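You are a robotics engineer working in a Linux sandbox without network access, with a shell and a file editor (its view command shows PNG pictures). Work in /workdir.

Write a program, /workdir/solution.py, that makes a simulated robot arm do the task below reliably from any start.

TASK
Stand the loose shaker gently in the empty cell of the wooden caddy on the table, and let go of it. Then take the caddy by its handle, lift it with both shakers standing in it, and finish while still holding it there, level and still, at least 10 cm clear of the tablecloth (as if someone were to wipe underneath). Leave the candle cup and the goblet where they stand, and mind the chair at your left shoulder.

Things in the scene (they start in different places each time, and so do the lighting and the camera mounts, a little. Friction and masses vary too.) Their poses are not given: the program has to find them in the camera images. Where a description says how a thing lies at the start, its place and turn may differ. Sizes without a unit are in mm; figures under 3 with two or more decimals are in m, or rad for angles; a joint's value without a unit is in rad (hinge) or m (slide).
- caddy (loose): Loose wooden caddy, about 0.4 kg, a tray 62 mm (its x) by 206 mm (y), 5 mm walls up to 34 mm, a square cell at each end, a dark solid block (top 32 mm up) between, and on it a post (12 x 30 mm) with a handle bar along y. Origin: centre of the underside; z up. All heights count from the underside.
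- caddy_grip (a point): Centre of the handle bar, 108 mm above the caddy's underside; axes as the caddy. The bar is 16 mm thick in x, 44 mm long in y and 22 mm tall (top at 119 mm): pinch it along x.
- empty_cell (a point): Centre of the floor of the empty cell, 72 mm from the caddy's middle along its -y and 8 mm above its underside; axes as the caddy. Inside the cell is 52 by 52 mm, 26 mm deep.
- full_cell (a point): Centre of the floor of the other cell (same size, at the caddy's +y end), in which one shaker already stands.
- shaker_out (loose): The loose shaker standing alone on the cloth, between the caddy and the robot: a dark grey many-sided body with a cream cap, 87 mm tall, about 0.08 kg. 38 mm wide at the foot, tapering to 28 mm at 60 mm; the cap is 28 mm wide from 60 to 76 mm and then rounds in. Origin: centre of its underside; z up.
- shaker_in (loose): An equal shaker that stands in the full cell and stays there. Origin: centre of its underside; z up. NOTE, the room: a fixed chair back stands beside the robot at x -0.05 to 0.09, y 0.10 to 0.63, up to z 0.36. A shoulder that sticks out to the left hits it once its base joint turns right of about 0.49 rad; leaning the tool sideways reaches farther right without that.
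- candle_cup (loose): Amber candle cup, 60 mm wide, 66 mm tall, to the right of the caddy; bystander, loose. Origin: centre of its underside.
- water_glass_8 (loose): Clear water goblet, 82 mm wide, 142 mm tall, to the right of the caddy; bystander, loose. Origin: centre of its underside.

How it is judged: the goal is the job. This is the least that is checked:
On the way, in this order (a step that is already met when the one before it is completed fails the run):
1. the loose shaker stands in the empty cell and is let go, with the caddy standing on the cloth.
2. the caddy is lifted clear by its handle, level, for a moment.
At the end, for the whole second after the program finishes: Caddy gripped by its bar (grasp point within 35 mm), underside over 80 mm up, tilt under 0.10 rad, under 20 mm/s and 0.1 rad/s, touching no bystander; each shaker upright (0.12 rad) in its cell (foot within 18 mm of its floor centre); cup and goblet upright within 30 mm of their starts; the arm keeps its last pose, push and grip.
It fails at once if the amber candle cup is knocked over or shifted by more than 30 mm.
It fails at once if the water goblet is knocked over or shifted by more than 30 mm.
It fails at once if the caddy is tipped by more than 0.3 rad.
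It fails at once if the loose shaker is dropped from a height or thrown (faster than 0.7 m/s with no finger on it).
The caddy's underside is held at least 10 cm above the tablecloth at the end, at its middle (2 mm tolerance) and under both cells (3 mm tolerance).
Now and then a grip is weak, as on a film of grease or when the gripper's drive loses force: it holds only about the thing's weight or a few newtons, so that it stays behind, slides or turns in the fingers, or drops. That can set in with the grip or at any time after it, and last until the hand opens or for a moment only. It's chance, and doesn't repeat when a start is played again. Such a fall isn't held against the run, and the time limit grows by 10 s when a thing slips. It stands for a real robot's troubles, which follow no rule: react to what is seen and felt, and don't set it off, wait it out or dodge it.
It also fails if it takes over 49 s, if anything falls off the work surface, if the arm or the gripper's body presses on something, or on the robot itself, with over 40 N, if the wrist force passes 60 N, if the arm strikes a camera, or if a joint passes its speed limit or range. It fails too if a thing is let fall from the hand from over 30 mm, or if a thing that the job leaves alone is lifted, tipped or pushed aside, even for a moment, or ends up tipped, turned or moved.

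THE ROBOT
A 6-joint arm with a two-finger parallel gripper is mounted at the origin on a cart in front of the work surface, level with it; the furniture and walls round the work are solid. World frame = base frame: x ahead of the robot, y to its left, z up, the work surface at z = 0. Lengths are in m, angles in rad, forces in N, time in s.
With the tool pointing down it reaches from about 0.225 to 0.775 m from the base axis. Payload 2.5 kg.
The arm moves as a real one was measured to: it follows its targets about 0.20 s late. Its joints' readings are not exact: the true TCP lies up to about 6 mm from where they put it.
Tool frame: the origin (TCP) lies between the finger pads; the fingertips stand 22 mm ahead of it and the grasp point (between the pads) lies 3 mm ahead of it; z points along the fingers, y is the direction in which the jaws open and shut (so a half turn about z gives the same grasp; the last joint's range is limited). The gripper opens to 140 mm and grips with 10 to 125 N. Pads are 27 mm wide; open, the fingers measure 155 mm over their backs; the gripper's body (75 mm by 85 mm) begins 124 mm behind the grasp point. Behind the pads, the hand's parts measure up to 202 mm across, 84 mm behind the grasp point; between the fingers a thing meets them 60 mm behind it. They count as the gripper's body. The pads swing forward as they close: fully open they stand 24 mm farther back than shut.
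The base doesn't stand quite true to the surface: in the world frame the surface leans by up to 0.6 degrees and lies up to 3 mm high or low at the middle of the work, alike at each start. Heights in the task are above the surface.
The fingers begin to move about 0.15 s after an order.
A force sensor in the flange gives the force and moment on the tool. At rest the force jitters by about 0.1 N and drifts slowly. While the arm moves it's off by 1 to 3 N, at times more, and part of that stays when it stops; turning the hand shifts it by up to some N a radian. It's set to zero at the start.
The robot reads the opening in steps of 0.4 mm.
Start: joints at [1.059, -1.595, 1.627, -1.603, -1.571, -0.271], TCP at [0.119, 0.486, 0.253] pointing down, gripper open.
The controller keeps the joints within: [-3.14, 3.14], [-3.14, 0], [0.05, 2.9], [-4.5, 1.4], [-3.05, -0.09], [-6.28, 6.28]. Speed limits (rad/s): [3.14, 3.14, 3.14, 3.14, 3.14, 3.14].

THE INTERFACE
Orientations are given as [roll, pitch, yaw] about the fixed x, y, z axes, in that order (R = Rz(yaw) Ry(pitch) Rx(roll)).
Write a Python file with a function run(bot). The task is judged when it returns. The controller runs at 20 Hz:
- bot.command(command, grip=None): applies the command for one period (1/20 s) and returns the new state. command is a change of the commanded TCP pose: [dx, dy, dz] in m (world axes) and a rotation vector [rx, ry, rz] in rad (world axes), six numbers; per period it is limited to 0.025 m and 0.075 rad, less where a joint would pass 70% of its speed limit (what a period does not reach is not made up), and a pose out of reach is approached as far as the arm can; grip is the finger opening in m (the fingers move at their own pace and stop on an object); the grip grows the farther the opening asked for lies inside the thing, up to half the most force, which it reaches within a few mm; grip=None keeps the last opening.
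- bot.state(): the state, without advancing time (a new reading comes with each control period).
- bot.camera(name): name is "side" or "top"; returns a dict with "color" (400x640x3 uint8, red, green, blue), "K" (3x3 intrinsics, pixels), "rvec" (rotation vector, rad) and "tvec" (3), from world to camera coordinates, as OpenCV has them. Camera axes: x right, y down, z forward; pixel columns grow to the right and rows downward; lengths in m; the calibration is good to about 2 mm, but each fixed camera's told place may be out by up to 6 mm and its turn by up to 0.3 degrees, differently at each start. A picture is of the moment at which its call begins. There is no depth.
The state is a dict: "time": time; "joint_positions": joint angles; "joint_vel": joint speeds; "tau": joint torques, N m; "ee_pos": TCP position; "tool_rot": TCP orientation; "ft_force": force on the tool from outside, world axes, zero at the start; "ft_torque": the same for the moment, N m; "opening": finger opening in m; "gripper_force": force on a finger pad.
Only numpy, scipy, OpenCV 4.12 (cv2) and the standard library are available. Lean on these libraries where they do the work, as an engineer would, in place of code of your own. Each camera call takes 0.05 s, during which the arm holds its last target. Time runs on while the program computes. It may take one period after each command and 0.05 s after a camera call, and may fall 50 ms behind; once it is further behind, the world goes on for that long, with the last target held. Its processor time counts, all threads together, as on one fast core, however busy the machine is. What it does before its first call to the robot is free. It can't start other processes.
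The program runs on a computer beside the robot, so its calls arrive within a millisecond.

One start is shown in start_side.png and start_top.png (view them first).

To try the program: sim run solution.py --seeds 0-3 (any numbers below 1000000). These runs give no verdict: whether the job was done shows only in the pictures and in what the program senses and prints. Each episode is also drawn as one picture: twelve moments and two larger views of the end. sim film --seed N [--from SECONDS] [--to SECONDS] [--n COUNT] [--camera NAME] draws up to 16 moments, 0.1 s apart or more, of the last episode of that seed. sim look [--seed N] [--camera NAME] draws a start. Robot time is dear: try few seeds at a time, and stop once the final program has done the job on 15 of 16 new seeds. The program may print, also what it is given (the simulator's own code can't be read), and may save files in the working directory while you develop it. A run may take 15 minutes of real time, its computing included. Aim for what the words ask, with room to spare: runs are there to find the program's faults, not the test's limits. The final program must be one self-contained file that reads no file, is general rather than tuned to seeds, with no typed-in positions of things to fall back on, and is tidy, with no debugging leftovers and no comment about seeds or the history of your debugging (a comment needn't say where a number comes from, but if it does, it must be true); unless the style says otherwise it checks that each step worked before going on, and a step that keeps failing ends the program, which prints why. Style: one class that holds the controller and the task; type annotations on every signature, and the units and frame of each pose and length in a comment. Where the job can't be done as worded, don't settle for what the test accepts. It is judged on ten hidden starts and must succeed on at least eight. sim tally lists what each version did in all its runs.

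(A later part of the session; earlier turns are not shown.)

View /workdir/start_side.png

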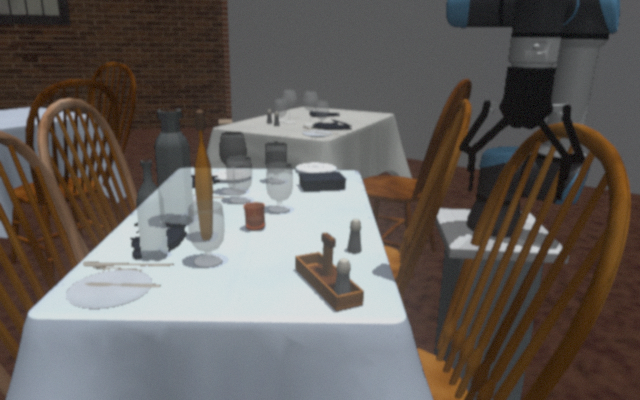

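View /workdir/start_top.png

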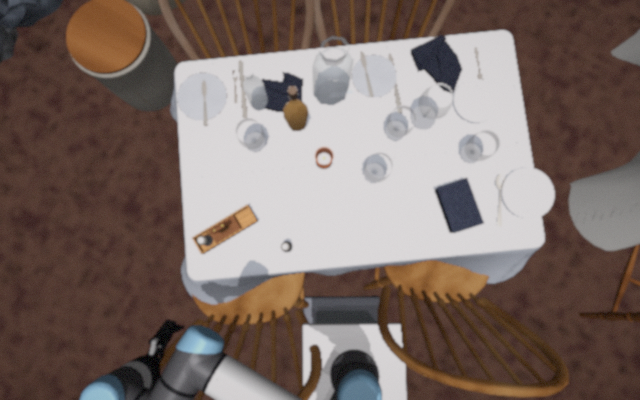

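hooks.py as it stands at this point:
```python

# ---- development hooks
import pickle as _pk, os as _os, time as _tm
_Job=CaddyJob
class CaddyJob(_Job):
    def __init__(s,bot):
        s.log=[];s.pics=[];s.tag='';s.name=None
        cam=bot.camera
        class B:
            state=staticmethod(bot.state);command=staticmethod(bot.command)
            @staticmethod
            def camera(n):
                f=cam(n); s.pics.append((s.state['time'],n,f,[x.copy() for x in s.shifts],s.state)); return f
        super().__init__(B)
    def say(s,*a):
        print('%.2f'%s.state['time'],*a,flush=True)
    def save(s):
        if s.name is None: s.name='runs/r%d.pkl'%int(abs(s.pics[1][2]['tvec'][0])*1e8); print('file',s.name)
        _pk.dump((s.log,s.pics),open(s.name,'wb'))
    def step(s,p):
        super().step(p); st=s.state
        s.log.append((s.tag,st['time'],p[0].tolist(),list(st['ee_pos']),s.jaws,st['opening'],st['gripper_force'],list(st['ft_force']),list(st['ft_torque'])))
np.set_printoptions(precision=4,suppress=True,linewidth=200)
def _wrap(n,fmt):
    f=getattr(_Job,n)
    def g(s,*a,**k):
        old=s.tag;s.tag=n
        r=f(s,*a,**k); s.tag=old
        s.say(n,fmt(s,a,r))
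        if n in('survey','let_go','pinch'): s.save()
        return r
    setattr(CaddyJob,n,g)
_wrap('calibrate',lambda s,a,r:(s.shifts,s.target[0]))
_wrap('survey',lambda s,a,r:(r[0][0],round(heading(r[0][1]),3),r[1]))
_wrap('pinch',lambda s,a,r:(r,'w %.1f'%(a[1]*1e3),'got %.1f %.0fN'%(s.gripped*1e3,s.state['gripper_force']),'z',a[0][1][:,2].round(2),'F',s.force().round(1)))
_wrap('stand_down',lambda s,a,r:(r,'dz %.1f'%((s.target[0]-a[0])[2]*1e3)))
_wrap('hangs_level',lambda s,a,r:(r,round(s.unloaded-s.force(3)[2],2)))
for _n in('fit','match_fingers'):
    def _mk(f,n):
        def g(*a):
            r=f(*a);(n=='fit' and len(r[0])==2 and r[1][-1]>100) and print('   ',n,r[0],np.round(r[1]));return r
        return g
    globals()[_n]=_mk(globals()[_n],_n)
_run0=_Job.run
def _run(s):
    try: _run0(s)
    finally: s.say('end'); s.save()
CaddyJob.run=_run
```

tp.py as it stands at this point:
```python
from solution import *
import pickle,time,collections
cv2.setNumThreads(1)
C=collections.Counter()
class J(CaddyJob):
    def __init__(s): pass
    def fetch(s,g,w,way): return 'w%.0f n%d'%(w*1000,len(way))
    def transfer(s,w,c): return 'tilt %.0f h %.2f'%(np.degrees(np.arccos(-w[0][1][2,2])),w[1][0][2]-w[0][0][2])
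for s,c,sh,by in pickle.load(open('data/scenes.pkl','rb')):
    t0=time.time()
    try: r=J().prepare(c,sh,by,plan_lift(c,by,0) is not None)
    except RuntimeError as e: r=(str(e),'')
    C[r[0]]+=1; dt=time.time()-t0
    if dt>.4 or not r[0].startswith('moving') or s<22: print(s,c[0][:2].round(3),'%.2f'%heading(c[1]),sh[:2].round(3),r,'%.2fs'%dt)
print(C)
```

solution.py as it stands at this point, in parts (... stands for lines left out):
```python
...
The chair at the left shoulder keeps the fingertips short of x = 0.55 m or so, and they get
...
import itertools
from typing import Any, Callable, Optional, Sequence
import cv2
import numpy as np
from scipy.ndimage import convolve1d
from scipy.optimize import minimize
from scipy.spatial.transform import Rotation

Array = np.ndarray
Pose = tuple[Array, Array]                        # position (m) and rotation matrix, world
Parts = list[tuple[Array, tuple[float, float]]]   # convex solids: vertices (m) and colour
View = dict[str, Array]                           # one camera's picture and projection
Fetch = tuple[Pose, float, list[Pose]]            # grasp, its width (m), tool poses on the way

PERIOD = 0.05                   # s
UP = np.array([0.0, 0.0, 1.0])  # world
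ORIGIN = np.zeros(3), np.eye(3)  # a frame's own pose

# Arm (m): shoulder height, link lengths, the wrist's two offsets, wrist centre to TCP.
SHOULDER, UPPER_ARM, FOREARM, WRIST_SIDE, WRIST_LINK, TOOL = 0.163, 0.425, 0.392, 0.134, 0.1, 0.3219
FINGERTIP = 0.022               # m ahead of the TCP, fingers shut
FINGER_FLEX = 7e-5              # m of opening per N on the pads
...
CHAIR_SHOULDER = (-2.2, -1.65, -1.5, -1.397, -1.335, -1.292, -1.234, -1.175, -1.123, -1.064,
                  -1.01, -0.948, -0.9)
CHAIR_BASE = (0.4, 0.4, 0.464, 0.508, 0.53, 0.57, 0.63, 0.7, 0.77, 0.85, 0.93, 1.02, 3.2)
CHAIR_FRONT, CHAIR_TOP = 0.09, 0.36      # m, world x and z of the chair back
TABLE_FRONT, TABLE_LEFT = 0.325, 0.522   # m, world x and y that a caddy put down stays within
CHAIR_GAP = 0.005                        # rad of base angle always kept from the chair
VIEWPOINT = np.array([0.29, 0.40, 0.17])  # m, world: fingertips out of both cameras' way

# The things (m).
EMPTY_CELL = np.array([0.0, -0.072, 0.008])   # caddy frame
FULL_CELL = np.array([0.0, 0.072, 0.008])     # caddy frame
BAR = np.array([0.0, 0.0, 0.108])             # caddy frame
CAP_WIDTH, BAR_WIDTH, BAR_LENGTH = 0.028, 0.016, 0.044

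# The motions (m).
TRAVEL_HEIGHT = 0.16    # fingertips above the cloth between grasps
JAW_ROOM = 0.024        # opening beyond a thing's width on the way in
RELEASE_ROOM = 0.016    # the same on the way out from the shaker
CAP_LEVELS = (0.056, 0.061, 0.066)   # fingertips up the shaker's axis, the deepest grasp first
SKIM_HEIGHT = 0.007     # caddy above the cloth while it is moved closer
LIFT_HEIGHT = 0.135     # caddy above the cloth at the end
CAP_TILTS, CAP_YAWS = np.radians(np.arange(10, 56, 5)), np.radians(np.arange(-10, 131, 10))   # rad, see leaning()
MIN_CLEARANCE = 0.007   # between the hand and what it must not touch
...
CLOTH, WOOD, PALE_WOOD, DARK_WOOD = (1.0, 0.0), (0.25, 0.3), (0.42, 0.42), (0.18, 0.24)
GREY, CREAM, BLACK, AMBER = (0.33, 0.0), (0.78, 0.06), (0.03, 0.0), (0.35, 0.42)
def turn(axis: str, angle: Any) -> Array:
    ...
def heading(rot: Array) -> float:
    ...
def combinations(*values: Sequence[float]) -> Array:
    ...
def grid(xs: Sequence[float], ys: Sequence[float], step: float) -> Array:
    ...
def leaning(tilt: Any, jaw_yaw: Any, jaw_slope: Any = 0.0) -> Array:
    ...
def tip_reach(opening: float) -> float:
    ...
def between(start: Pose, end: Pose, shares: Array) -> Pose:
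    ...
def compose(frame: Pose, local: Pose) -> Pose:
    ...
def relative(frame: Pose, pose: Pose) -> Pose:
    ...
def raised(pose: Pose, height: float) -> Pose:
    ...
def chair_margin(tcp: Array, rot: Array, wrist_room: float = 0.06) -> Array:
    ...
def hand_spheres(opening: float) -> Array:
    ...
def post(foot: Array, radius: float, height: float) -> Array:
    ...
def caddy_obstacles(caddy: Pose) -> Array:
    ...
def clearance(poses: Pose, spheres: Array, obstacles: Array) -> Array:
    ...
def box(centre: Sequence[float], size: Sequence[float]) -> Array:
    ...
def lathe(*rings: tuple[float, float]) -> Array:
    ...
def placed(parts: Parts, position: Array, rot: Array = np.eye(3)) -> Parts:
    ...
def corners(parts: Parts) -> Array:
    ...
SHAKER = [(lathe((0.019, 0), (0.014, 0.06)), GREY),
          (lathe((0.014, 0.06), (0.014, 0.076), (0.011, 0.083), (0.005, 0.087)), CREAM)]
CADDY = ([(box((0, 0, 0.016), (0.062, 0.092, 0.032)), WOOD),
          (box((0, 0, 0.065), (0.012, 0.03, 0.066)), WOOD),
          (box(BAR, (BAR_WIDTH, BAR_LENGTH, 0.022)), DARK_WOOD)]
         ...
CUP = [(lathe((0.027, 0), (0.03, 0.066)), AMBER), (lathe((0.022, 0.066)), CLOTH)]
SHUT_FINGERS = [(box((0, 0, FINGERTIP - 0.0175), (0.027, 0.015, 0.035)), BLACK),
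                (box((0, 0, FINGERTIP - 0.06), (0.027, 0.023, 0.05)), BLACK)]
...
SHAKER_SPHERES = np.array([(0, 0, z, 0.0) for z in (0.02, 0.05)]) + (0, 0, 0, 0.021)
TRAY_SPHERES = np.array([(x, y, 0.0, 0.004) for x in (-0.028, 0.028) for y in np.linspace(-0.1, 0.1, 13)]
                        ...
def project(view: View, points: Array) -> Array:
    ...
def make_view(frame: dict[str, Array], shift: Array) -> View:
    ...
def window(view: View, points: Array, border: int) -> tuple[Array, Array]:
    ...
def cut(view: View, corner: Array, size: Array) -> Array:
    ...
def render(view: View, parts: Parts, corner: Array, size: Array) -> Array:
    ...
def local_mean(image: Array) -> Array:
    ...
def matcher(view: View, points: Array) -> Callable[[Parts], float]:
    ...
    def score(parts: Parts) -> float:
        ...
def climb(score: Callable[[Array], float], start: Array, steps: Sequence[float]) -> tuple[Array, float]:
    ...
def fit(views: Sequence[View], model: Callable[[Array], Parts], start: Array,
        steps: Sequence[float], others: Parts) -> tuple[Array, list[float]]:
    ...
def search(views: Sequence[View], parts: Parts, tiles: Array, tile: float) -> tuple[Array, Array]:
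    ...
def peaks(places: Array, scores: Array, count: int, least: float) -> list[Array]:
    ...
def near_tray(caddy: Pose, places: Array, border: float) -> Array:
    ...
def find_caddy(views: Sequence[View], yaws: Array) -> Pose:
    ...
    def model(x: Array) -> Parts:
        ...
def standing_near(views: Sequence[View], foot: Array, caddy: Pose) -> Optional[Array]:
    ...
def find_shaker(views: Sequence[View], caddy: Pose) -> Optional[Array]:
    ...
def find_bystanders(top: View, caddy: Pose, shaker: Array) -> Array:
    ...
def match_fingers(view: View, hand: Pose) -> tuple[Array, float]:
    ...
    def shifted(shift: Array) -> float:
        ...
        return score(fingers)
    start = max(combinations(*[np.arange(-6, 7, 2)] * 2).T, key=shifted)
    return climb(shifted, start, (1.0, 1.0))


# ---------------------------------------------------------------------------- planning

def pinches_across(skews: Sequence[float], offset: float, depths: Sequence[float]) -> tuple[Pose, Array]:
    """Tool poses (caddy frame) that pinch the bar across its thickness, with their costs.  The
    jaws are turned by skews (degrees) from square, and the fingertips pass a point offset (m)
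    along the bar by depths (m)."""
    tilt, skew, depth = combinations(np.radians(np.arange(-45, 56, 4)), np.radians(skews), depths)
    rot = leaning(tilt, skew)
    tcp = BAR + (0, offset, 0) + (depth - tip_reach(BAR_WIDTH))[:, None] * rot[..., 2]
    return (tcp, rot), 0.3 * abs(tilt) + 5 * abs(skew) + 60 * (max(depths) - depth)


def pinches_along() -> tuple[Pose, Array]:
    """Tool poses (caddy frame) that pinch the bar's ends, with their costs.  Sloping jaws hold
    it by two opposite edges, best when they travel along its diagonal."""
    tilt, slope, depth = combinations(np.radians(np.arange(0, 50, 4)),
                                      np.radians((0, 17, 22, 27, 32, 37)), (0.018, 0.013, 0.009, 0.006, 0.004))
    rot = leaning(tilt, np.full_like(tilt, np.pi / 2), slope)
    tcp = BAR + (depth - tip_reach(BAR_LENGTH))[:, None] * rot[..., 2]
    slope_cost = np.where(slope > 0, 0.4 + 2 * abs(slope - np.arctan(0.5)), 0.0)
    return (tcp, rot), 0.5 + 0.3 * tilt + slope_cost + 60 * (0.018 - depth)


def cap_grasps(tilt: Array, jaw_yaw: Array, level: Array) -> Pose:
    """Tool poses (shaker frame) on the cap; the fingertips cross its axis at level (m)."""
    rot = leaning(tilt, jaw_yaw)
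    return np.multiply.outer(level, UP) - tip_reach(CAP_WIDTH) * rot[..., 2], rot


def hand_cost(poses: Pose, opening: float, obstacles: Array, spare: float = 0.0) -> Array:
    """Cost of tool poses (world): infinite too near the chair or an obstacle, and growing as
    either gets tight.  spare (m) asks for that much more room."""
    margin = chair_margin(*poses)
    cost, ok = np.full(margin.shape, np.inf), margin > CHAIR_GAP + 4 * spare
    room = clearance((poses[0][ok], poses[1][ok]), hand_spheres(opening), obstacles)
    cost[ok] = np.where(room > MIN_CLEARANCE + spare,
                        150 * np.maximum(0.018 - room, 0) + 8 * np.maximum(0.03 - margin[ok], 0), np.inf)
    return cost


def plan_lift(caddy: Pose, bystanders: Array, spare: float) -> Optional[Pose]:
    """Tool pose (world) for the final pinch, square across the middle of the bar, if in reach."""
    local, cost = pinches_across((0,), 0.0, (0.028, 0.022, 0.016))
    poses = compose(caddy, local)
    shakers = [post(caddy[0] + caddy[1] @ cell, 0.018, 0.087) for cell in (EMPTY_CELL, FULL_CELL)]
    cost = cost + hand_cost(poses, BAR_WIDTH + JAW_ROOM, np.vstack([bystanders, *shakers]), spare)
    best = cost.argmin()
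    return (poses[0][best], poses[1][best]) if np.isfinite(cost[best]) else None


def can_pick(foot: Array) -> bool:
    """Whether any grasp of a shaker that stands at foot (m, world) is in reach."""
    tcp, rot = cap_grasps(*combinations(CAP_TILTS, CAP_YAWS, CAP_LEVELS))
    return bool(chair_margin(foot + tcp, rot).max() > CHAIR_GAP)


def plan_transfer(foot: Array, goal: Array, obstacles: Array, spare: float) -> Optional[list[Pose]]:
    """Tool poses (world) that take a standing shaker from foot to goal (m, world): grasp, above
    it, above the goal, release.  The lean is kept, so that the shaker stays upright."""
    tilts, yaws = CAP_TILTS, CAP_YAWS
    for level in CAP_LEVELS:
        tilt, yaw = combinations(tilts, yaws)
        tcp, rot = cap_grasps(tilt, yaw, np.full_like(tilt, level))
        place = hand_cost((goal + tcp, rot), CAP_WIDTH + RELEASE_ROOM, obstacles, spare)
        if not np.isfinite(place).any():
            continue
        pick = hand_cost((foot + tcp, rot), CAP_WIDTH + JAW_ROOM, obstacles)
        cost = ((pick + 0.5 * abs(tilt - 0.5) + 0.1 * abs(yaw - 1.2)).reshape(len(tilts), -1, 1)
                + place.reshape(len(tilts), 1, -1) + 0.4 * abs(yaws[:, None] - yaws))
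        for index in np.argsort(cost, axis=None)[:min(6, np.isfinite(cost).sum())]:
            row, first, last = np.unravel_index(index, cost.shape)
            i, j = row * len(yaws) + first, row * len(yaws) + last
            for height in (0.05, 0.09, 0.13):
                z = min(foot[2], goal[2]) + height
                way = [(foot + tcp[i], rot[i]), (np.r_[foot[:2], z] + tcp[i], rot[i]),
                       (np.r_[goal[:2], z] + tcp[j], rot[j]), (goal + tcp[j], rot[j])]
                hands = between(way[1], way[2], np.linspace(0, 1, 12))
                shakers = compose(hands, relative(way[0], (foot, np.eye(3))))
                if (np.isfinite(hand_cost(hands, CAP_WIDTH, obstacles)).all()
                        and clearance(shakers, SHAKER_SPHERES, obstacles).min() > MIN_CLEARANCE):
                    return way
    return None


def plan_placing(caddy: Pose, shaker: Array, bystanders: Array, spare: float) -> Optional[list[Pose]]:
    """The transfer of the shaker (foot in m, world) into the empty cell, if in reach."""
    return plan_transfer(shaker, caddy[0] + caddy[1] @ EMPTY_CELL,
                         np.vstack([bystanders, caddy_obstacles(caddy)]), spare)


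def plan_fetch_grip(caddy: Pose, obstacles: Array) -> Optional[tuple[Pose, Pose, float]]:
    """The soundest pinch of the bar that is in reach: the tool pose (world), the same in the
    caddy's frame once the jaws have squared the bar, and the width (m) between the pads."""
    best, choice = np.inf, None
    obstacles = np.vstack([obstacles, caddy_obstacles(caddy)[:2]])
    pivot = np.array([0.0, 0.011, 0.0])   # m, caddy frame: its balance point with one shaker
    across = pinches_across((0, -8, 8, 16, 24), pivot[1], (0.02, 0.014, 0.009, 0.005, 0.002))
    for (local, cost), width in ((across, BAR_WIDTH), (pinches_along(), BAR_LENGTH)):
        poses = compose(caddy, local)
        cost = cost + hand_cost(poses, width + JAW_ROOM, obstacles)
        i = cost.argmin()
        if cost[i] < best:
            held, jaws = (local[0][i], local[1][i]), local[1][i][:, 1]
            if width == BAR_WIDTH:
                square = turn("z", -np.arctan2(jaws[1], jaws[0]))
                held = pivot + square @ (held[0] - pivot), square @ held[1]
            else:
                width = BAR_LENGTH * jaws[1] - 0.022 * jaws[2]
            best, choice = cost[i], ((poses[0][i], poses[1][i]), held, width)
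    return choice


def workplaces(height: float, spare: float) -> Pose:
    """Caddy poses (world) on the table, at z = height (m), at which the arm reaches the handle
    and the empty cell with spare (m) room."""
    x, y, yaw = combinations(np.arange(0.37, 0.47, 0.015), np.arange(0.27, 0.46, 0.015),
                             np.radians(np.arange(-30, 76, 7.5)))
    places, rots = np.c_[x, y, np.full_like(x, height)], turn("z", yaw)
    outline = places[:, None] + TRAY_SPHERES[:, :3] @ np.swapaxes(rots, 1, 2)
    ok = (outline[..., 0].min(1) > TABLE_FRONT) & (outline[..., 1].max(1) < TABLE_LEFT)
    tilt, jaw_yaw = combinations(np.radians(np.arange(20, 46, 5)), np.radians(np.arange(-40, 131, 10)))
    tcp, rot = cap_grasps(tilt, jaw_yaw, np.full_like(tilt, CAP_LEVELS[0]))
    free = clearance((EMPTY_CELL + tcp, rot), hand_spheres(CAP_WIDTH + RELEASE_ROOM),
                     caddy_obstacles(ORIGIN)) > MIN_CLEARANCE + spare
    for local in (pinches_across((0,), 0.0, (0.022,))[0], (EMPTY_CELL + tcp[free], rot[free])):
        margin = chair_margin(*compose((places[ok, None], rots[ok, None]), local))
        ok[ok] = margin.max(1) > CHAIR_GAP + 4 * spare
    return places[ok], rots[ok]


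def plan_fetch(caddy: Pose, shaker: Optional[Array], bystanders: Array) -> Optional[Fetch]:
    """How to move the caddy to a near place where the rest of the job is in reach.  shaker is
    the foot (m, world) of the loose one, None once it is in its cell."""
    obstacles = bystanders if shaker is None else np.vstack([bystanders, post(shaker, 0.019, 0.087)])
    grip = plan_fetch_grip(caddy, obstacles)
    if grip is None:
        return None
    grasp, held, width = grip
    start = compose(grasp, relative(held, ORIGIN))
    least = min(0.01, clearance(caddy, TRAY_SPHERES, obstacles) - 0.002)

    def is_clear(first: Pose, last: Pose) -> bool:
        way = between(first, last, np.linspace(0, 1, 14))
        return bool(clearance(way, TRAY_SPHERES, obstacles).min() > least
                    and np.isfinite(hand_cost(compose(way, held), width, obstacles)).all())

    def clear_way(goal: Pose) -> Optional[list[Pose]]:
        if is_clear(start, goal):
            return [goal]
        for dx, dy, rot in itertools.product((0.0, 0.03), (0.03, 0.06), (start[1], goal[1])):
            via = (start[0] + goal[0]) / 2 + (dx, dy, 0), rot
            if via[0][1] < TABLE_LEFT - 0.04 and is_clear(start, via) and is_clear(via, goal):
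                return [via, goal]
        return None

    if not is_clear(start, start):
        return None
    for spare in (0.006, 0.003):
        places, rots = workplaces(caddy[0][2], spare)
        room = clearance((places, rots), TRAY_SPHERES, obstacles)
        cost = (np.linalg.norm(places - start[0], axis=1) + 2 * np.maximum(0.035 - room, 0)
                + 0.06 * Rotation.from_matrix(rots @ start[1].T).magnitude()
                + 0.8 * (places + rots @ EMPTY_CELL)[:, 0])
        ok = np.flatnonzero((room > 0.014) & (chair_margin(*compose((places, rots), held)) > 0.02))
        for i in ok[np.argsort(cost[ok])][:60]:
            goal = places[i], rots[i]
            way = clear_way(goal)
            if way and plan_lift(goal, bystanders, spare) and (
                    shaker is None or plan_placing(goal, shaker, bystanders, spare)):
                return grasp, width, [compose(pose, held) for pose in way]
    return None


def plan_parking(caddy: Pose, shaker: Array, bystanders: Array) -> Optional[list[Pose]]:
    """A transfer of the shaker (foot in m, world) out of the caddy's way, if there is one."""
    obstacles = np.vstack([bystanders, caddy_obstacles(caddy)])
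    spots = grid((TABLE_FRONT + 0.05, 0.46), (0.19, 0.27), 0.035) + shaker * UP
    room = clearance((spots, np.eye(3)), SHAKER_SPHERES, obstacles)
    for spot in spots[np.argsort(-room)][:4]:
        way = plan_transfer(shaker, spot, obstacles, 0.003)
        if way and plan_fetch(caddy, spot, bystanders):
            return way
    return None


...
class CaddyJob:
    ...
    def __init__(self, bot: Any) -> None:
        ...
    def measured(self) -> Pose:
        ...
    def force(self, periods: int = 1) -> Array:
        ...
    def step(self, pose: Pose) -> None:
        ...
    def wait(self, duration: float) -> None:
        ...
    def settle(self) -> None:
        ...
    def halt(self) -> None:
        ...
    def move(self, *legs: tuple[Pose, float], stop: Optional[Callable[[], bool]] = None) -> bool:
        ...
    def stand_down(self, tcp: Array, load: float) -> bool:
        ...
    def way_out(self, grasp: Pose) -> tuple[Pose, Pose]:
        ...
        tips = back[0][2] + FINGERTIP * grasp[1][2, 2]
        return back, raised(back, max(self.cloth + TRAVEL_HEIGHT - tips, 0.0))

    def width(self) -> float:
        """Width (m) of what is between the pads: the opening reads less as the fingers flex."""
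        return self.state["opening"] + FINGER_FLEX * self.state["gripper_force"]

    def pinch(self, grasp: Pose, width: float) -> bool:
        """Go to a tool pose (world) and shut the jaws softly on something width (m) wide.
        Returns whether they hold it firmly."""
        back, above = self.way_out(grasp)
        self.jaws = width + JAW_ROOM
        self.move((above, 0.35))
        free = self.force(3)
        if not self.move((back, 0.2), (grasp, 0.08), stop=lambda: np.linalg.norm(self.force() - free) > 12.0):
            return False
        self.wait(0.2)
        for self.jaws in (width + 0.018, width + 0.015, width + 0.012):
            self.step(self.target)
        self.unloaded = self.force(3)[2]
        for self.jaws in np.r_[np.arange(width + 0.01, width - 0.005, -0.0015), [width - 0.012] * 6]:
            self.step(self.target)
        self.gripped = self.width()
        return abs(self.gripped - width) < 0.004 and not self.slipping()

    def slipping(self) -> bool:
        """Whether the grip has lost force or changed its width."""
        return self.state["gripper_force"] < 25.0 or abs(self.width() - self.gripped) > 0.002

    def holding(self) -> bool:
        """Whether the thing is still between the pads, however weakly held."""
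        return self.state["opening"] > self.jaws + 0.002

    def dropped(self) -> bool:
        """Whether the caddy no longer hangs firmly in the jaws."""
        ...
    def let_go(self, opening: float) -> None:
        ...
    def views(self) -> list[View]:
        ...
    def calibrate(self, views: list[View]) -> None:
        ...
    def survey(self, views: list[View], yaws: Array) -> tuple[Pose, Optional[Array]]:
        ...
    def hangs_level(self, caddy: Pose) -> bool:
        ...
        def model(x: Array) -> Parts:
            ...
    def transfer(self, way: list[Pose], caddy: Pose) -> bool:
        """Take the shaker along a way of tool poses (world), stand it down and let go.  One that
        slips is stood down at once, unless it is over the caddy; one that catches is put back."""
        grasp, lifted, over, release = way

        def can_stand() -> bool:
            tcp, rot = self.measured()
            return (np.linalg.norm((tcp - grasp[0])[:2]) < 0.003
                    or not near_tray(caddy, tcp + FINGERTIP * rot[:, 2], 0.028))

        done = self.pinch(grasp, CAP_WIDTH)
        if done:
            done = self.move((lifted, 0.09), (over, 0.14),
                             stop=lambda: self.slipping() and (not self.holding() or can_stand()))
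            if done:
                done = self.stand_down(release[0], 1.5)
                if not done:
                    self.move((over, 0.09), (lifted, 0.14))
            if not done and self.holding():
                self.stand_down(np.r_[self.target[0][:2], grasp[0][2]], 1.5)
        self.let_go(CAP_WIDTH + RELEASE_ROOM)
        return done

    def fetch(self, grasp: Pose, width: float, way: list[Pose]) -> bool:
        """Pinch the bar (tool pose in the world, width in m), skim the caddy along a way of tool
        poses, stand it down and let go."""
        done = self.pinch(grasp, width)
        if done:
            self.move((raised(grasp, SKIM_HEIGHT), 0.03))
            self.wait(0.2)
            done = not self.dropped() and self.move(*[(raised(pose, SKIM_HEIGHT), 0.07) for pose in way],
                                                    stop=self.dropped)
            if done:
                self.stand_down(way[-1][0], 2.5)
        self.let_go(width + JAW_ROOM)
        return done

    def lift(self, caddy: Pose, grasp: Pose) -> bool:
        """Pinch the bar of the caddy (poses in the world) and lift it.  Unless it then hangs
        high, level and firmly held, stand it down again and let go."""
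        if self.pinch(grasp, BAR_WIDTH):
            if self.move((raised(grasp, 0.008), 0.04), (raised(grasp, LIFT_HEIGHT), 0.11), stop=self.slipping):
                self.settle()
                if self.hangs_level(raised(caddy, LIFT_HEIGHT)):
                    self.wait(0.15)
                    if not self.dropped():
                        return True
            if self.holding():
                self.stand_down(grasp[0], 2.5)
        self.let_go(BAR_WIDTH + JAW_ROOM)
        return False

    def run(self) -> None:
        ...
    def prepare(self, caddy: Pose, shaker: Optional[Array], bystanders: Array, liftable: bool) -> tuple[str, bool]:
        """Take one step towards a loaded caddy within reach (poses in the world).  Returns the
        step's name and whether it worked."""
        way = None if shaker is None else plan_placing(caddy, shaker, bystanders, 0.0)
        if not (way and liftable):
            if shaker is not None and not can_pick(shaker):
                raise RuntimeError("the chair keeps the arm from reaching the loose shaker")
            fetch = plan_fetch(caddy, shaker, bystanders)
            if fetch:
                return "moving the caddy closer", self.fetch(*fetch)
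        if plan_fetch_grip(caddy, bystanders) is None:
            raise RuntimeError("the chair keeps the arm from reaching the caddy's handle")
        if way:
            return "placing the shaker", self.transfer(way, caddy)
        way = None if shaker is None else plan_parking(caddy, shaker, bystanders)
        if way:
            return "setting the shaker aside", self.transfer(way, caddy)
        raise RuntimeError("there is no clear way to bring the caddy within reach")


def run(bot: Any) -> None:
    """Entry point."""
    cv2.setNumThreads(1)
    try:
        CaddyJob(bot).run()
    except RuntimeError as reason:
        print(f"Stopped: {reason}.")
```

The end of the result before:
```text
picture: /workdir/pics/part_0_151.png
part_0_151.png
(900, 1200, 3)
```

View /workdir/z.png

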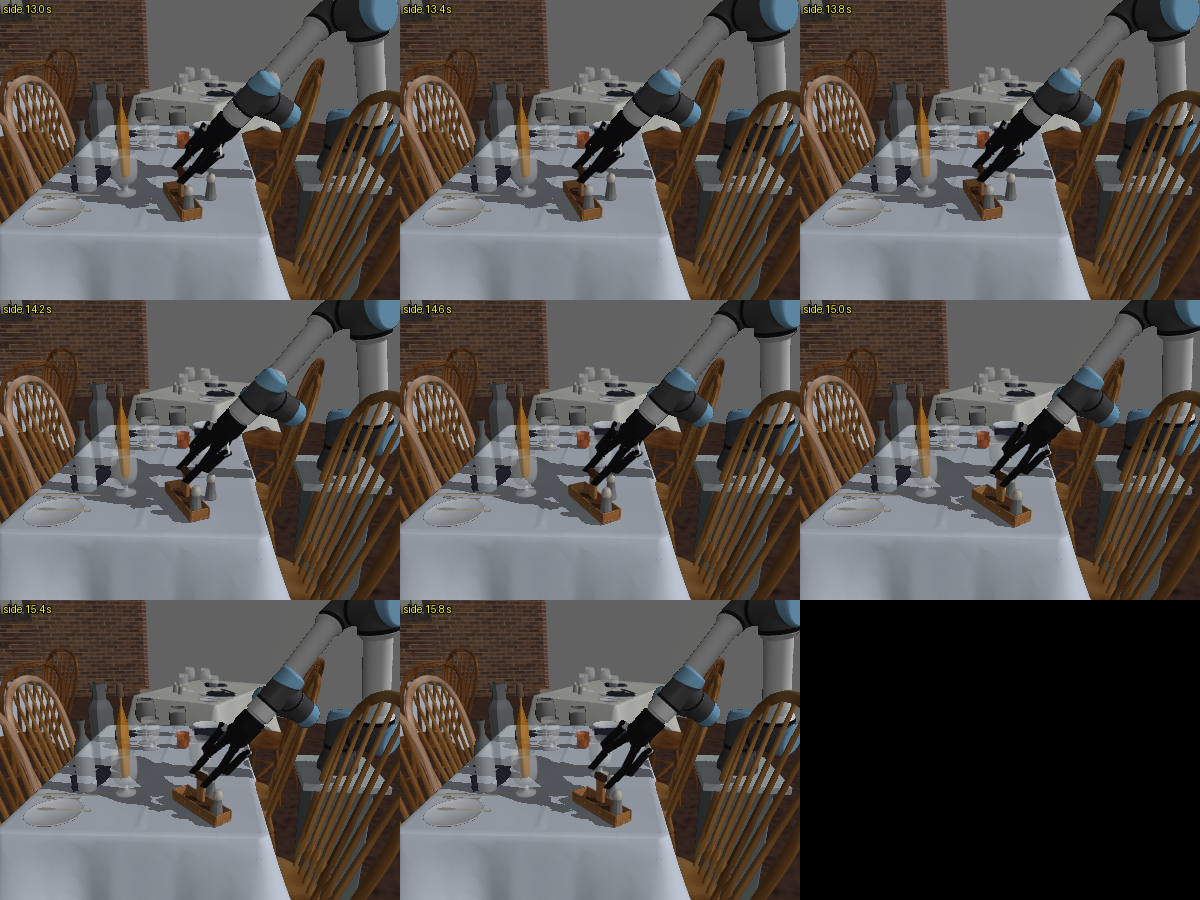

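```bash
cd /workdir; python3 - <<'E'
t=open('solution.py').read()
def rep(a,b):
    global t
    assert a in t,a
    t=t.replace(a,b)
def sec(a,b,new):
    global t
    i=t.index(a); j=t.index(b,i); t=t[:i]+new+t[j:]
rep("Fetch = tuple[Pose, float, list[Pose]]            # grasp, its width (m), tool poses on the way\n",
"Span = tuple[float, float]                        # least and most width between the pads, m\nFetch = tuple[Span, list[Pose]]                   # a pinch of the bar; tool poses from the grasp on\n")
sec('def pinches_across','def cap_grasps','''def pinches_across(skews: Sequence[float], offset: float, depths: Sequence[float]) -> tuple[Pose, Array]:
    """Tool poses (caddy frame) that pinch the bar across its thickness, with their costs.  The
    jaws are turned by skews (degrees) from square, and the fingertips pass a point offset (m)
    along the bar by depths (m)."""
    tilt, skew, depth = combinations(np.radians(np.arange(-45, 56, 4)), np.radians(skews), depths)
    rot = leaning(tilt, skew)
    tcp = BAR + (0, offset, 0) + (depth - tip_reach(BAR_WIDTH))[:, None] * rot[..., 2]
    return (tcp, rot), 0.3 * abs(tilt) + 5 * abs(skew) + 60 * (max(depths) - depth)


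def pinches_along() -> tuple[Pose, Array]:
    """Tool poses (caddy frame) that pinch the bar's ends, with their costs.  Sloping jaws hold
    it by two opposite edges, best along its diagonal; the lower fingertip must miss the post."""
    rows = combinations(np.radians(np.arange(0, 50, 4)), np.radians((0, 17, 22, 27, 31)),
                        (0.02, 0.015, 0.012, 0.009, 0.007, 0.005))
    tilt, slope, depth = rows
    lower_edge = 0.011 * np.cos(slope) - 0.022 * np.sin(slope)
    under_bar = (depth + 0.006 * np.tan(tilt) - lower_edge) * np.sin(slope)
    tilt, slope, depth = rows[:, (under_bar < 0.007) & (depth > abs(lower_edge) + 0.003)]
    rot = leaning(tilt, np.full_like(tilt, np.pi / 2), slope)
    tcp = BAR + (depth * np.cos(tilt) - tip_reach(BAR_LENGTH))[:, None] * rot[..., 2]
    slope_cost = np.where(slope > 0, 0.3 + 2 * abs(slope - np.arctan(0.5)), 0.0)
    return (tcp, rot), 0.4 + 0.3 * tilt + slope_cost + 50 * (0.02 - depth)


def pinches_at_corner() -> tuple[Pose, Array]:
    """Tool poses (caddy frame) that just catch the top of the bar's end with the upper corners
    of the pads, with their costs.  They reach farthest, and turn the caddy as the jaws shut."""
    tilt, skew, bite = combinations(np.radians(np.arange(36, 56, 3)), np.radians(np.arange(0, 57, 8)),
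                                    (0.01, 0.007, 0.0045))
    rot, cos, sin = leaning(tilt, skew), np.cos(skew), np.sin(skew)
    ahead = 0.008 * sin - 0.022 * cos + bite
    aside = (0.008 * cos + 0.022 * sin - (0.008 + (ahead + 0.004) * sin) / cos) / 2
    tips = np.c_[aside * cos + ahead * sin, aside * sin - ahead * cos, np.full_like(skew, 0.114)]
    return (tips - rot @ (-0.005, 0.0, tip_reach(BAR_WIDTH)), rot), 2 * skew - 200 * bite


''')
sec('def plan_fetch_grip','def workplaces','''def plan_fetch_grip(caddy: Pose, obstacles: Array, stops: Sequence[Pose] = ()) -> Optional[tuple[Span, Pose, Pose]]:
    """The soundest pinch of the bar that is in reach at caddy and at the stops (world): its span,
    its tool pose (world), and the tool pose in the caddy's frame once the jaws have squared it."""
    best, choice = np.inf, None
    obstacles = np.vstack([obstacles, caddy_obstacles(caddy)[:2]])
    across = pinches_across((0, -8, 8, 16, 24), BALANCE[1], (0.02, 0.014, 0.009, 0.005))
    for (local, cost), width in ((across, BAR_WIDTH), (pinches_along(), BAR_LENGTH)):
        jaws = local[1][..., 1]
        skew = np.arctan2(jaws[:, 1], jaws[:, 0]) * (width == BAR_WIDTH)
        held = compose((BALANCE, turn("z", -skew)), (local[0] - BALANCE, local[1]))
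        poses = compose(caddy, local)
        cost = cost + hand_cost(poses, width + JAW_ROOM + 0.01, obstacles)
        for stop in stops:
            cost[chair_margin(*compose(stop, held)) < CHAIR_GAP] = np.inf
        i = cost.argmin()
        if cost[i] < best:
            widest = width + 0.05 * abs(skew[i]) - 0.011 * jaws[i, 2]
            best, choice = cost[i], ((width, widest), (poses[0][i], poses[1][i]), (held[0][i], held[1][i]))
    return choice


def on_table(caddy: Pose) -> Array:
    """Whether the caddy stands wholly on the table at these poses (world)."""
    outline = caddy[0][..., None, :] + TRAY_SPHERES[:, :3] @ np.swapaxes(caddy[1], -1, -2)
    return (outline[..., 0].min(-1) > TABLE_FRONT) & (outline[..., 1].max(-1) < TABLE_LEFT)


def clear_way(start: Pose, goal: Pose, held: Pose, obstacles: Array) -> Optional[list[Pose]]:
    """Caddy poses (world) that lead past the obstacles from start to goal, straight or with one
    bend, with the tool at held (caddy frame)."""
    least = np.clip(clearance(start, TRAY_SPHERES, obstacles) - 0.002, 0.002, 0.01)

    def is_clear(first: Pose, last: Pose) -> bool:
        way = between(first, last, np.linspace(0, 1, 14)[1:])
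        return bool(clearance(way, TRAY_SPHERES, obstacles).min() > least and np.isfinite(
            hand_cost(raised(compose(way, held), SKIM_HEIGHT), BAR_LENGTH, obstacles)).all())

    if is_clear(start, goal):
        return [goal]
    for dx, dy, rot in itertools.product((0.0, 0.03), (0.03, 0.06), (start[1], goal[1])):
        via = (start[0] + goal[0]) / 2 + (dx, dy, 0), rot
        if via[0][1] < TABLE_LEFT - 0.04 and is_clear(start, via) and is_clear(via, goal):
            return [via, goal]
    return None


''')
rep('''    outline = places[:, None] + TRAY_SPHERES[:, :3] @ np.swapaxes(rots, 1, 2)
    ok = (outline[..., 0].min(1) > TABLE_FRONT) & (outline[..., 1].max(1) < TABLE_LEFT)
''','''    ok = on_table((places, rots))
''')
sec('def plan_fetch(','def plan_parking','''def with_shaker(bystanders: Array, shaker: Optional[Array]) -> Array:
    """The obstacles for a moving caddy; shaker is the loose one's foot (m, world), if any."""
    return bystanders if shaker is None else np.vstack([bystanders, post(shaker, 0.019, 0.087)])


def way_to_workplace(start: Pose, held: Pose, shaker: Optional[Array], bystanders: Array) -> Optional[list[Pose]]:
    """Caddy poses (world) that lead to a near place where the rest of the job is in reach, with
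    the tool at held (caddy frame).  shaker is the loose one's foot (m, world), if any."""
    obstacles = with_shaker(bystanders, shaker)
    for spare in (0.006, 0.003):
        places, rots = workplaces(start[0][2], spare)
        room = clearance((places, rots), TRAY_SPHERES, obstacles)
        cost = (np.linalg.norm(places - start[0], axis=1) + 2 * np.maximum(0.035 - room, 0)
                + 0.06 * Rotation.from_matrix(rots @ start[1].T).magnitude()
                + 0.8 * (places + rots @ EMPTY_CELL)[:, 0] + 0.1 * (abs(rots[:, 1, 0] + 1) < 0.85))
        ok = np.flatnonzero((room > 0.014) & (chair_margin(*compose((places, rots), held)) > 0.02))
        for i in ok[np.argsort(cost[ok])][:40]:
            goal = places[i], rots[i]
            way = clear_way(start, goal, held, obstacles)
            if way and plan_lift(goal, bystanders, spare) and (
                    shaker is None or plan_placing(goal, shaker, bystanders, spare)):
                return way
    return None


def plan_fetch(caddy: Pose, shaker: Optional[Array], bystanders: Array) -> Optional[Fetch]:
    """How to move the caddy (world) to a workplace; shaker is the loose one's foot (m), if any."""
    grip = plan_fetch_grip(caddy, with_shaker(bystanders, shaker))
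    if grip is None:
        return None
    span, grasp, held = grip
    way = way_to_workplace(compose(grasp, relative(held, ORIGIN)), held, shaker, bystanders)
    return way and (span, [grasp] + [compose(pose, held) for pose in way])


def plan_sweep(caddy: Pose, shaker: Array, bystanders: Array) -> Optional[Fetch]:
    """How to carry the caddy (world) behind a shaker (foot in m, world) that is out of reach,
    turn it so that its side slides the shaker closer, and go on to a workplace if possible."""
    obstacles = with_shaker(bystanders, shaker)
    for sweep, yaw in itertools.product((0.4, 0.55, 0.7, 0.85), (0.5, 0.65, 0.8, 0.35, 0.95)):
        centre = shaker + turn("z", yaw) @ (0.062, 0.072, 0.0)
        behind, swept, clear = [(centre, turn("z", yaw - angle)) for angle in (0.0, sweep, sweep - 0.15)]
        foot = centre - swept[1] @ (0.05, 0.082, 0.0)
        slide = between((shaker, np.eye(3)), (foot, np.eye(3)), np.linspace(0, 1, 5))
        if (not can_pick(foot, 0.005) or clearance(slide, SHAKER_SPHERES, bystanders).min() < 0.015
                or clearance(between(behind, swept, np.linspace(0, 1, 8)), TRAY_SPHERES, bystanders).min() < 0.01):
            continue
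        grip = plan_fetch_grip(caddy, obstacles, [raised(pose, SKIM_HEIGHT) for pose in (behind, swept)])
        if grip is None:
            continue
        span, grasp, held = grip
        way = clear_way(compose(grasp, relative(held, ORIGIN)), behind, held, obstacles)
        if way:
            way += [swept, clear] + (way_to_workplace(clear, held, foot, bystanders) or [])
            return span, [grasp] + [compose(pose, held) for pose in way]
    return None


def plan_tug(caddy: Pose, obstacles: Array) -> Optional[Fetch]:
    """How to catch a caddy (world) that no sound pinch reaches by the corner of its bar, and
    pull it a little closer."""
    local, cost = pinches_at_corner()
    poses = compose(caddy, local)
    cost = cost + hand_cost(poses, 0.06, np.vstack([obstacles, caddy_obstacles(caddy)[:2]]))
    for i in np.argsort(cost)[:min(12, np.isfinite(cost).sum())]:
        grasp, jaws = (poses[0][i], poses[1][i]), poses[1][i][:, 1]
        pull = 0.04 * np.cross(UP, jaws)
        squared = caddy[0], turn("z", np.arctan2(jaws[1], jaws[0]))
        turning = between(caddy, squared, np.linspace(0, 1, 8))
        if min(clearance((turning[0] + share * pull, turning[1]), TRAY_SPHERES, obstacles).min()
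               for share in (0.0, 0.5, 1.0)) > 0.005:
            return (BAR_WIDTH, 0.038), [grasp, (grasp[0] + pull, grasp[1])]
    return None


''')
rep(" + 0.1 * (abs(rots[:, 1, 0] + 1) < 0.85))"," + 0.3 * np.maximum(-rots[:, 1, 0], 0))")
rep('''def can_pick(foot: Array) -> bool:
    """Whether any grasp of a shaker that stands at foot (m, world) is in reach."""
    tcp, rot = cap_grasps(*combinations(CAP_TILTS, CAP_YAWS, CAP_LEVELS))
    return bool(chair_margin(foot + tcp, rot).max() > CHAIR_GAP)''','''def can_pick(foot: Array, spare: float) -> bool:
    """Whether a shaker that stands at foot (m, world) is in reach, with spare (m) room."""
    tcp, rot = cap_grasps(*combinations(CAP_TILTS, CAP_YAWS, CAP_LEVELS))
    return bool(chair_margin(foot + tcp, rot).max() > CHAIR_GAP + 4 * spare)''')
rep("BAR = np.array([0.0, 0.0, 0.108])             # caddy frame\n","BAR = np.array([0.0, 0.0, 0.108])             # caddy frame\nBALANCE = np.array([0.0, 0.011, 0.0])         # caddy frame: under its weight with one shaker\n")
sec('    def pinch(','    def holding','''    def pinch(self, grasp: Pose, span: Span) -> bool:
        """Go to a tool pose (world) and shut the jaws softly on something whose width lies in
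        span (m).  Returns whether they hold it firmly."""
        (narrowest, widest), (back, above) = span, self.way_out(grasp)
        self.jaws = widest + JAW_ROOM
        self.move((above, 0.35))
        free = self.force(3)
        if not self.move((back, 0.2), (grasp, 0.08), stop=lambda: np.linalg.norm(self.force() - free) > 12.0):
            return False
        self.wait(0.2)
        for self.jaws in (widest + 0.018, widest + 0.015, widest + 0.012):
            self.step(self.target)
        self.unloaded = self.force(3)[2]
        for self.jaws in np.r_[np.arange(widest + 0.01, narrowest - 0.003, -0.0015), [narrowest - 0.01] * 6]:
            self.step(self.target)
        self.gripped = self.width()
        return narrowest - 0.004 < self.gripped < widest + 0.004 and not self.slipping()

    def slipping(self) -> bool:
        """Whether the grip has lost force or changed its width."""
        return self.state["gripper_force"] < 30.0 or abs(self.width() - self.gripped) > 0.003

''')
rep("self.pinch(grasp, CAP_WIDTH)","self.pinch(grasp, (CAP_WIDTH, CAP_WIDTH))")
rep("self.pinch(grasp, BAR_WIDTH)","self.pinch(grasp, (BAR_WIDTH, BAR_WIDTH))")
sec('    def fetch(','        if done:\n            self.move((raised(grasp, SKIM','''    def fetch(self, span: Span, poses: list[Pose]) -> bool:
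        """Pinch the bar (span in m) at the first tool pose (world), skim the caddy through the
        others, stand it down and let go."""
        grasp, *way = poses
        done = self.pinch(grasp, span)
''')
rep("self.let_go(width + JAW_ROOM)","self.let_go(span[1] + JAW_ROOM)")
sec("        way = None if shaker is None else plan_placing(caddy, shaker, bystanders, 0.0)","\n\ndef run(bot",'''        obstacles = with_shaker(bystanders, shaker)
        if plan_fetch_grip(caddy, obstacles) is None:
            fetch = plan_tug(caddy, obstacles)
            if fetch is None:
                raise RuntimeError("the chair keeps the arm from reaching the caddy's handle")
            return "tugging the caddy closer", self.fetch(*fetch)
        if shaker is not None and not can_pick(shaker, 0.0):
            fetch = plan_sweep(caddy, shaker, bystanders)
            if fetch is None:
                raise RuntimeError("the chair keeps the arm from reaching the loose shaker")
            return "sliding the shaker closer", self.fetch(*fetch)
        way = None if shaker is None else plan_placing(caddy, shaker, bystanders, 0.0)
        fetch = None if way and liftable else plan_fetch(caddy, shaker, bystanders)
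        if fetch:
            return "moving the caddy closer", self.fetch(*fetch)
        if way:
            return "placing the shaker", self.transfer(way, caddy)
        way = None if shaker is None else plan_parking(caddy, shaker, bystanders)
        if way is None:
            raise RuntimeError("there is no clear way to bring the caddy within reach")
        return "setting the shaker aside", self.transfer(way, caddy)
''')
open('solution.py','w').write(t)
t=open('hooks.py').read()
rep("'w %.1f'%(a[1]*1e3)","np.round(np.array(a[1])*1e3)")
open('hooks.py','w').write(t)
E
cat > tp.py <<'E'
from solution import *
import pickle,time,collections,sys
cv2.setNumThreads(1)
np.set_printoptions(precision=3,suppress=True)
print(leaning(.7,0.)[:,0])
C=collections.Counter()
class J(CaddyJob):
    def __init__(s): pass
    def fetch(s,w,way):
        held=relative(s.c,way[0]); s.c=compose(way[-1],relative(held,ORIGIN))
        if w[0]==BAR_WIDTH and w[1]!=.038:
            j=way[-1][1][:,1]; s.c=(s.c[0],turn('z',np.arctan2(j[1],j[0])))
        s.n=len(way); s.way=way; s.held=held
        return 'w%.0f-%.0f n%d'%(w[0]*1000,w[1]*1e3,len(way))
    def transfer(s,w,c):
        s.sh=compose(w[-1],relative(w[0],(s.sh,np.eye(3))))[0]
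        return 'tilt %.0f h %.2f'%(np.degrees(np.arccos(-w[0][1][2,2])),w[1][0][2]-w[0][0][2])
rng=np.random.default_rng(int(sys.argv[1]) if len(sys.argv)>1 else 0)
for s,c,sh,by in pickle.load(open('data/scenes.pkl','rb')):
    j=J(); e=np.r_[rng.normal(0,.004,2),.003]*(len(sys.argv)>1)+np.array([0,0,.003])*(len(sys.argv)==1); j.c,j.sh=(c[0]+e,c[1]),sh+e; o=[];T=0
    for k in range(5):
        t0=time.time(); l=plan_lift(j.c,by,0) is not None
        if l and j.sh is None: break
        try: r=j.prepare(j.c,j.sh,by,l)
        except RuntimeError as x: o.append(('FAIL '+str(x)[-22:],''));break
        T+=time.time()-t0; o.append(r)
        if r[0].startswith('placing'): j.sh=None
        if r[0].startswith('sliding'):
            cs=[compose(p,relative(j.held,ORIGIN)) for p in j.way]
            i=[i for i in range(len(cs)-1) if np.linalg.norm(cs[i][0]-cs[i+1][0])<.004][0]+1; j.sh=cs[i][0]-cs[i][1]@(.05,.082,0)
    key=tuple(x[0].split()[0] for x in o); C[key]+=1
    if T>.8 or key not in(('moving','placing'),('placing',)): print(s,c[0][:2],'%.2f'%heading(c[1]),sh[:2],o,'%.2fs'%T)
print(C)
E
python3 tp.py
```

```text
[ 0.     0.765 -0.644]
0 [0.53  0.409] 0.13 [0.454 0.35 ] [('placing the shaker', 'tilt 40 h 0.05'), ('moving the caddy closer', 'w44-44 n2')] 0.30s
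2 [0.598 0.29 ] 0.21 [0.489 0.194] [("FAIL ing the caddy's handle", '')] 0.00s
5 [0.631 0.284] 0.48 [0.471 0.256] [("FAIL ing the caddy's handle", '')] 0.00s
11 [0.469 0.404] -0.16 [0.508 0.212] [('moving the caddy closer', 'w44-44 n2'), ('placing the shaker', 'tilt 40 h 0.05')] 1.75s
12 [0.565 0.389] 0.21 [0.54  0.237] [('tugging the caddy closer', 'w16-38 n2'), ('FAIL ching the loose shaker', '')] 0.01s
13 [0.574 0.381] 0.53 [0.545 0.209] [('tugging the caddy closer', 'w16-38 n2'), ('FAIL ching the loose shaker', '')] 0.01s
16 [0.52  0.367] 0.16 [0.42  0.318] [('placing the shaker', 'tilt 35 h 0.05'), ('moving the caddy closer', 'w44-44 n2')] 0.23s
111 [0.573 0.24 ] 0.66 [0.496 0.184] [("FAIL ing the caddy's handle", '')] 0.00s
113 [0.599 0.296] 0.33 [0.384 0.332] [("FAIL ing the caddy's handle", '')] 0.00s
114 [0.578 0.298] 0.46 [0.424 0.116] [("FAIL ing the caddy's handle", '')] 0.00s
128 [0.617 0.286] 0.29 [0.38 0.24] [("FAIL ing the caddy's handle", '')] 0.00s
129 [0.459 0.263] 1.21 [0.488 0.148] [('sliding the shaker closer', 'w16-16 n4'), ('setting the shaker aside', 'tilt 50 h 0.05'), ('moving the caddy closer', 'w16-16 n2'), ('placing the shaker', 'tilt 25 h 0.05')] 4.00s
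133 [0.6   0.316] 0.53 [0.464 0.208] [("FAIL ing the caddy's handle", '')] 0.00s
135 [0.463 0.364] 1.24 [0.54  0.208] [('sliding the shaker closer', 'w44-50 n6'), ('placing the shaker', 'tilt 45 h 0.05')] 2.17s
139 [0.559 0.351] -0.16 [0.372 0.264] [("FAIL ing the caddy's handle", '')] 0.00s
145 [0.527 0.423] 0.59 [0.44  0.404] [('setting the shaker aside', 'tilt 30 h 0.05'), ('moving the caddy closer', 'w44-47 n2'), ('placing the shaker', 'tilt 20 h 0.05')] 0.50s
151 [0.555 0.382] 0.44 [0.476 0.324] [('setting the shaker aside', 'tilt 30 h 0.05'), ('moving the caddy closer', 'w44-48 n2'), ('placing the shaker', 'tilt 20 h 0.05')] 1.22s
155 [0.457 0.291] 0.25 [0.416 0.108] [('moving the caddy closer', 'w16-23 n2'), ('placing the shaker', 'tilt 40 h 0.05')] 0.96s
160 [0.478 0.421] 0.50 [0.484 0.152] [('moving the caddy closer', 'w16-30 n2'), ('placing the shaker', 'tilt 50 h 0.05')] 1.00s
169 [0.613 0.36 ] 0.47 [0.392 0.3  ] [("FAIL ing the caddy's handle", '')] 0.00s
173 [0.417 0.389] 0.36 [0.544 0.328] [('sliding the shaker closer', 'w44-48 n7'), ('placing the shaker', 'tilt 35 h 0.05')] 0.27s
Counter({('moving', 'placing'): 64, ('placing',): 20, ('FAIL',): 9, ('placing', 'moving'): 2, ('tugging', 'FAIL'): 2, ('sliding', 'placing'): 2, ('setting', 'moving', 'placing'): 2, ('sliding', 'setting', 'moving', 'placing'): 1})
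```

```bash
cd /workdir; python3 - <<'E'
t=open('solution.py').read()
def rep(a,b):
    global t
    assert a in t,a
    t=t.replace(a,b)
def sec(a,b,new):
    global t
    i=t.index(a); j=t.index(b,i); t=t[:i]+new+t[j:]
rep("(0.02, 0.015, 0.012, 0.009, 0.007, 0.005))","(0.02, 0.015, 0.012, 0.009, 0.007, 0.005, 0.002))")
rep("(under_bar < 0.007) & (depth > abs(lower_edge) + 0.003)]","(slope == 0) | (under_bar < 0.007) & (depth > abs(lower_edge) + 0.003)]")
rep("np.radians(np.arange(0, 57, 8)),","np.radians(np.arange(0, 81, 8)),")
rep('''    ahead = 0.008 * sin - 0.022 * cos + bite
    aside = (0.008 * cos + 0.022 * sin - (0.008 + (ahead + 0.004) * sin) / cos) / 2
''','''    corner_ahead, corner_aside = 0.008 * sin - 0.022 * cos, 0.008 * cos + 0.022 * sin
    ahead = corner_ahead + bite
    aside = (corner_aside - np.minimum((0.008 + (ahead + 0.004) * sin) / cos, corner_aside)) / 2
''')
rep("They reach farthest, and turn the caddy as the jaws shut.","They reach farthest, but may turn the caddy as the jaws shut.")
rep("hand_cost(poses, 0.06, np","hand_cost(poses, BAR_LENGTH + JAW_ROOM, np")
rep('''        squared = caddy[0], turn("z", np.arctan2(jaws[1], jaws[0]))
''','''        skew = heading(local[1][i][:, 1:])
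        squared = caddy[0], caddy[1] @ turn("z", skew if skew < 1.05 else 0.0)
''')
rep("return (BAR_WIDTH, 0.038), [","return (BAR_WIDTH, min(0.022 + 0.026 * skew, 0.047)), [")
sec("def can_pick","def plan_transfer",'''def pick_tilts(foot: Array, spare: float) -> Array:
    """The tilts (rad) at which a shaker at foot (m, world) is in reach, with spare (m) room."""
    tilt, yaw, level = combinations(CAP_TILTS, CAP_YAWS, CAP_LEVELS)
    tcp, rot = cap_grasps(tilt, yaw, level)
    return np.unique(tilt[chair_margin(foot + tcp, rot) > CHAIR_GAP + 4 * spare])


''')
rep("not can_pick(foot, 0.005)","pick_tilts(foot, 0.008).size == 0")
rep("not can_pick(shaker, 0.0)","pick_tilts(shaker, 0.0).size == 0")
sec("def workplaces","def with_shaker",'''def workplaces(height: float, shaker: Optional[Array], spare: float) -> Pose:
    """Caddy poses (world) on the table, at z = height (m), at which the arm reaches the handle,
    and the empty cell with the loose shaker (foot in m, world) if any, with spare (m) room."""
    x, y, yaw = combinations(np.arange(0.37, 0.47, 0.015), np.arange(0.27, 0.46, 0.015),
                             np.radians(np.arange(-30, 76, 7.5)))
    places, rots = np.c_[x, y, np.full_like(x, height)], turn("z", yaw)
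    needs = [pinches_across((0,), 0.0, (0.022,))[0]]
    if shaker is not None:
        tilt, jaw_yaw = combinations(np.r_[pick_tilts(shaker, 0.0), CAP_TILTS[-1]][:5], CAP_YAWS - 0.35)
        tcp, rot = cap_grasps(tilt, jaw_yaw, np.full_like(tilt, CAP_LEVELS[1]))
        free = clearance((EMPTY_CELL + tcp, rot), hand_spheres(CAP_WIDTH + RELEASE_ROOM),
                         caddy_obstacles(ORIGIN)) > MIN_CLEARANCE + spare
        needs.append((EMPTY_CELL + tcp[free], rot[free]))
    ok = on_table((places, rots))
    for local in needs:
        margin = chair_margin(*compose((places[ok, None], rots[ok, None]), local))
        ok[ok] = (margin > CHAIR_GAP + 4 * spare).any(1)
    return places[ok], rots[ok]


''')
rep("workplaces(start[0][2], spare)","workplaces(start[0][2], shaker, spare)")
rep('''    for sweep, yaw in itertools.product((0.4, 0.55, 0.7, 0.85), (0.5, 0.65, 0.8, 0.35, 0.95)):
        centre = shaker + turn("z", yaw) @ (0.062, 0.072, 0.0)
        behind, swept, clear = [(centre, turn("z", yaw - angle)) for angle in (0.0, sweep, sweep - 0.15)]
        foot = centre - swept[1] @ (0.05, 0.082, 0.0)
''','''    for sweep, yaw, pull in itertools.product((0.3, 0.45, 0.6, 0.75), (0.5, 0.65, 0.8, 0.35, 0.95), (0.02, 0.04)):
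        behind = shaker + turn("z", yaw) @ (0.062, 0.072, 0.0), turn("z", yaw)
        swept, clear = [(behind[0] - (pull, 0, 0), turn("z", yaw - angle)) for angle in (sweep, sweep - 0.15)]
        foot = swept[0] - swept[1] @ (0.05, 0.08, 0.0)
''')
open('solution.py','w').write(t)
t=open('tp.py').read()
rep("if w[0]==BAR_WIDTH and w[1]!=.038:","if w[0]==BAR_WIDTH and w[1]<.047:")
rep("(.05,.082,0)","(.05,.08,0)"); rep("cs[i+1][0])<.004][0]+1","cs[i+1][0])<.004][0]")
open('tp.py','w').write(t)
E
python3 tp.py; python3 tp.py 1 | tail -1;python3 tp.py 2 | tail -1
```

```text
[ 0.     0.765 -0.644]
0 [0.53  0.409] 0.13 [0.454 0.35 ] [('placing the shaker', 'tilt 40 h 0.05'), ('moving the caddy closer', 'w44-44 n2')] 0.65s
2 [0.598 0.29 ] 0.21 [0.489 0.194] [("FAIL ing the caddy's handle", '')] 0.00s
5 [0.631 0.284] 0.48 [0.471 0.256] [("FAIL ing the caddy's handle", '')] 0.00s
12 [0.565 0.389] 0.21 [0.54  0.237] [('tugging the caddy closer', 'w16-47 n2'), ('sliding the shaker closer', 'w44-49 n7'), ('placing the shaker', 'tilt 35 h 0.05')] 0.15s
13 [0.574 0.381] 0.53 [0.545 0.209] [('tugging the caddy closer', 'w16-44 n2'), ('sliding the shaker closer', 'w44-50 n6'), ('placing the shaker', 'tilt 40 h 0.05')] 0.18s
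111 [0.573 0.24 ] 0.66 [0.496 0.184] [("FAIL ing the caddy's handle", '')] 0.00s
113 [0.599 0.296] 0.33 [0.384 0.332] [("FAIL ing the caddy's handle", '')] 0.00s
114 [0.578 0.298] 0.46 [0.424 0.116] [("FAIL ing the caddy's handle", '')] 0.00s
128 [0.617 0.286] 0.29 [0.38 0.24] [("FAIL ing the caddy's handle", '')] 0.00s
129 [0.459 0.263] 1.21 [0.488 0.148] [('sliding the shaker closer', 'w16-16 n5'), ('placing the shaker', 'tilt 40 h 0.05')] 0.15s
133 [0.6   0.316] 0.53 [0.464 0.208] [("FAIL ing the caddy's handle", '')] 0.00s
135 [0.463 0.364] 1.24 [0.54  0.208] [('sliding the shaker closer', 'w44-50 n6'), ('placing the shaker', 'tilt 35 h 0.05')] 0.20s
145 [0.527 0.423] 0.59 [0.44  0.404] [('setting the shaker aside', 'tilt 30 h 0.05'), ('moving the caddy closer', 'w44-47 n2'), ('placing the shaker', 'tilt 20 h 0.05')] 0.49s
151 [0.555 0.382] 0.44 [0.476 0.324] [('setting the shaker aside', 'tilt 30 h 0.05'), ('moving the caddy closer', 'w44-48 n2'), ('placing the shaker', 'tilt 20 h 0.05')] 1.16s
160 [0.478 0.421] 0.50 [0.484 0.152] [('placing the shaker', 'tilt 50 h 0.05'), ('moving the caddy closer', 'w16-30 n2')] 0.27s
169 [0.613 0.36 ] 0.47 [0.392 0.3  ] [("FAIL ing the caddy's handle", '')] 0.00s
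173 [0.417 0.389] 0.36 [0.544 0.328] [('sliding the shaker closer', 'w44-48 n7'), ('placing the shaker', 'tilt 30 h 0.05')] 0.39s
Counter({('moving', 'placing'): 65, ('placing',): 20, ('FAIL',): 8, ('sliding', 'placing'): 3, ('placing', 'moving'): 2, ('tugging', 'sliding', 'placing'): 2, ('setting', 'moving', 'placing'): 2})
Counter({('moving', 'placing'): 65, ('placing',): 21, ('FAIL',): 7, ('sliding', 'placing'): 4, ('placing', 'moving'): 2, ('tugging', 'sliding', 'placing'): 1, ('tugging', 'moving', 'placing'): 1, ('setting', 'moving', 'placing'): 1})
Counter({('moving', 'placing'): 66, ('placing',): 20, ('FAIL',): 9, ('sliding', 'placing'): 4, ('placing', 'moving'): 1, ('tugging', 'moving', 'placing'): 1, ('setting', 'moving', 'placing'): 1})
```

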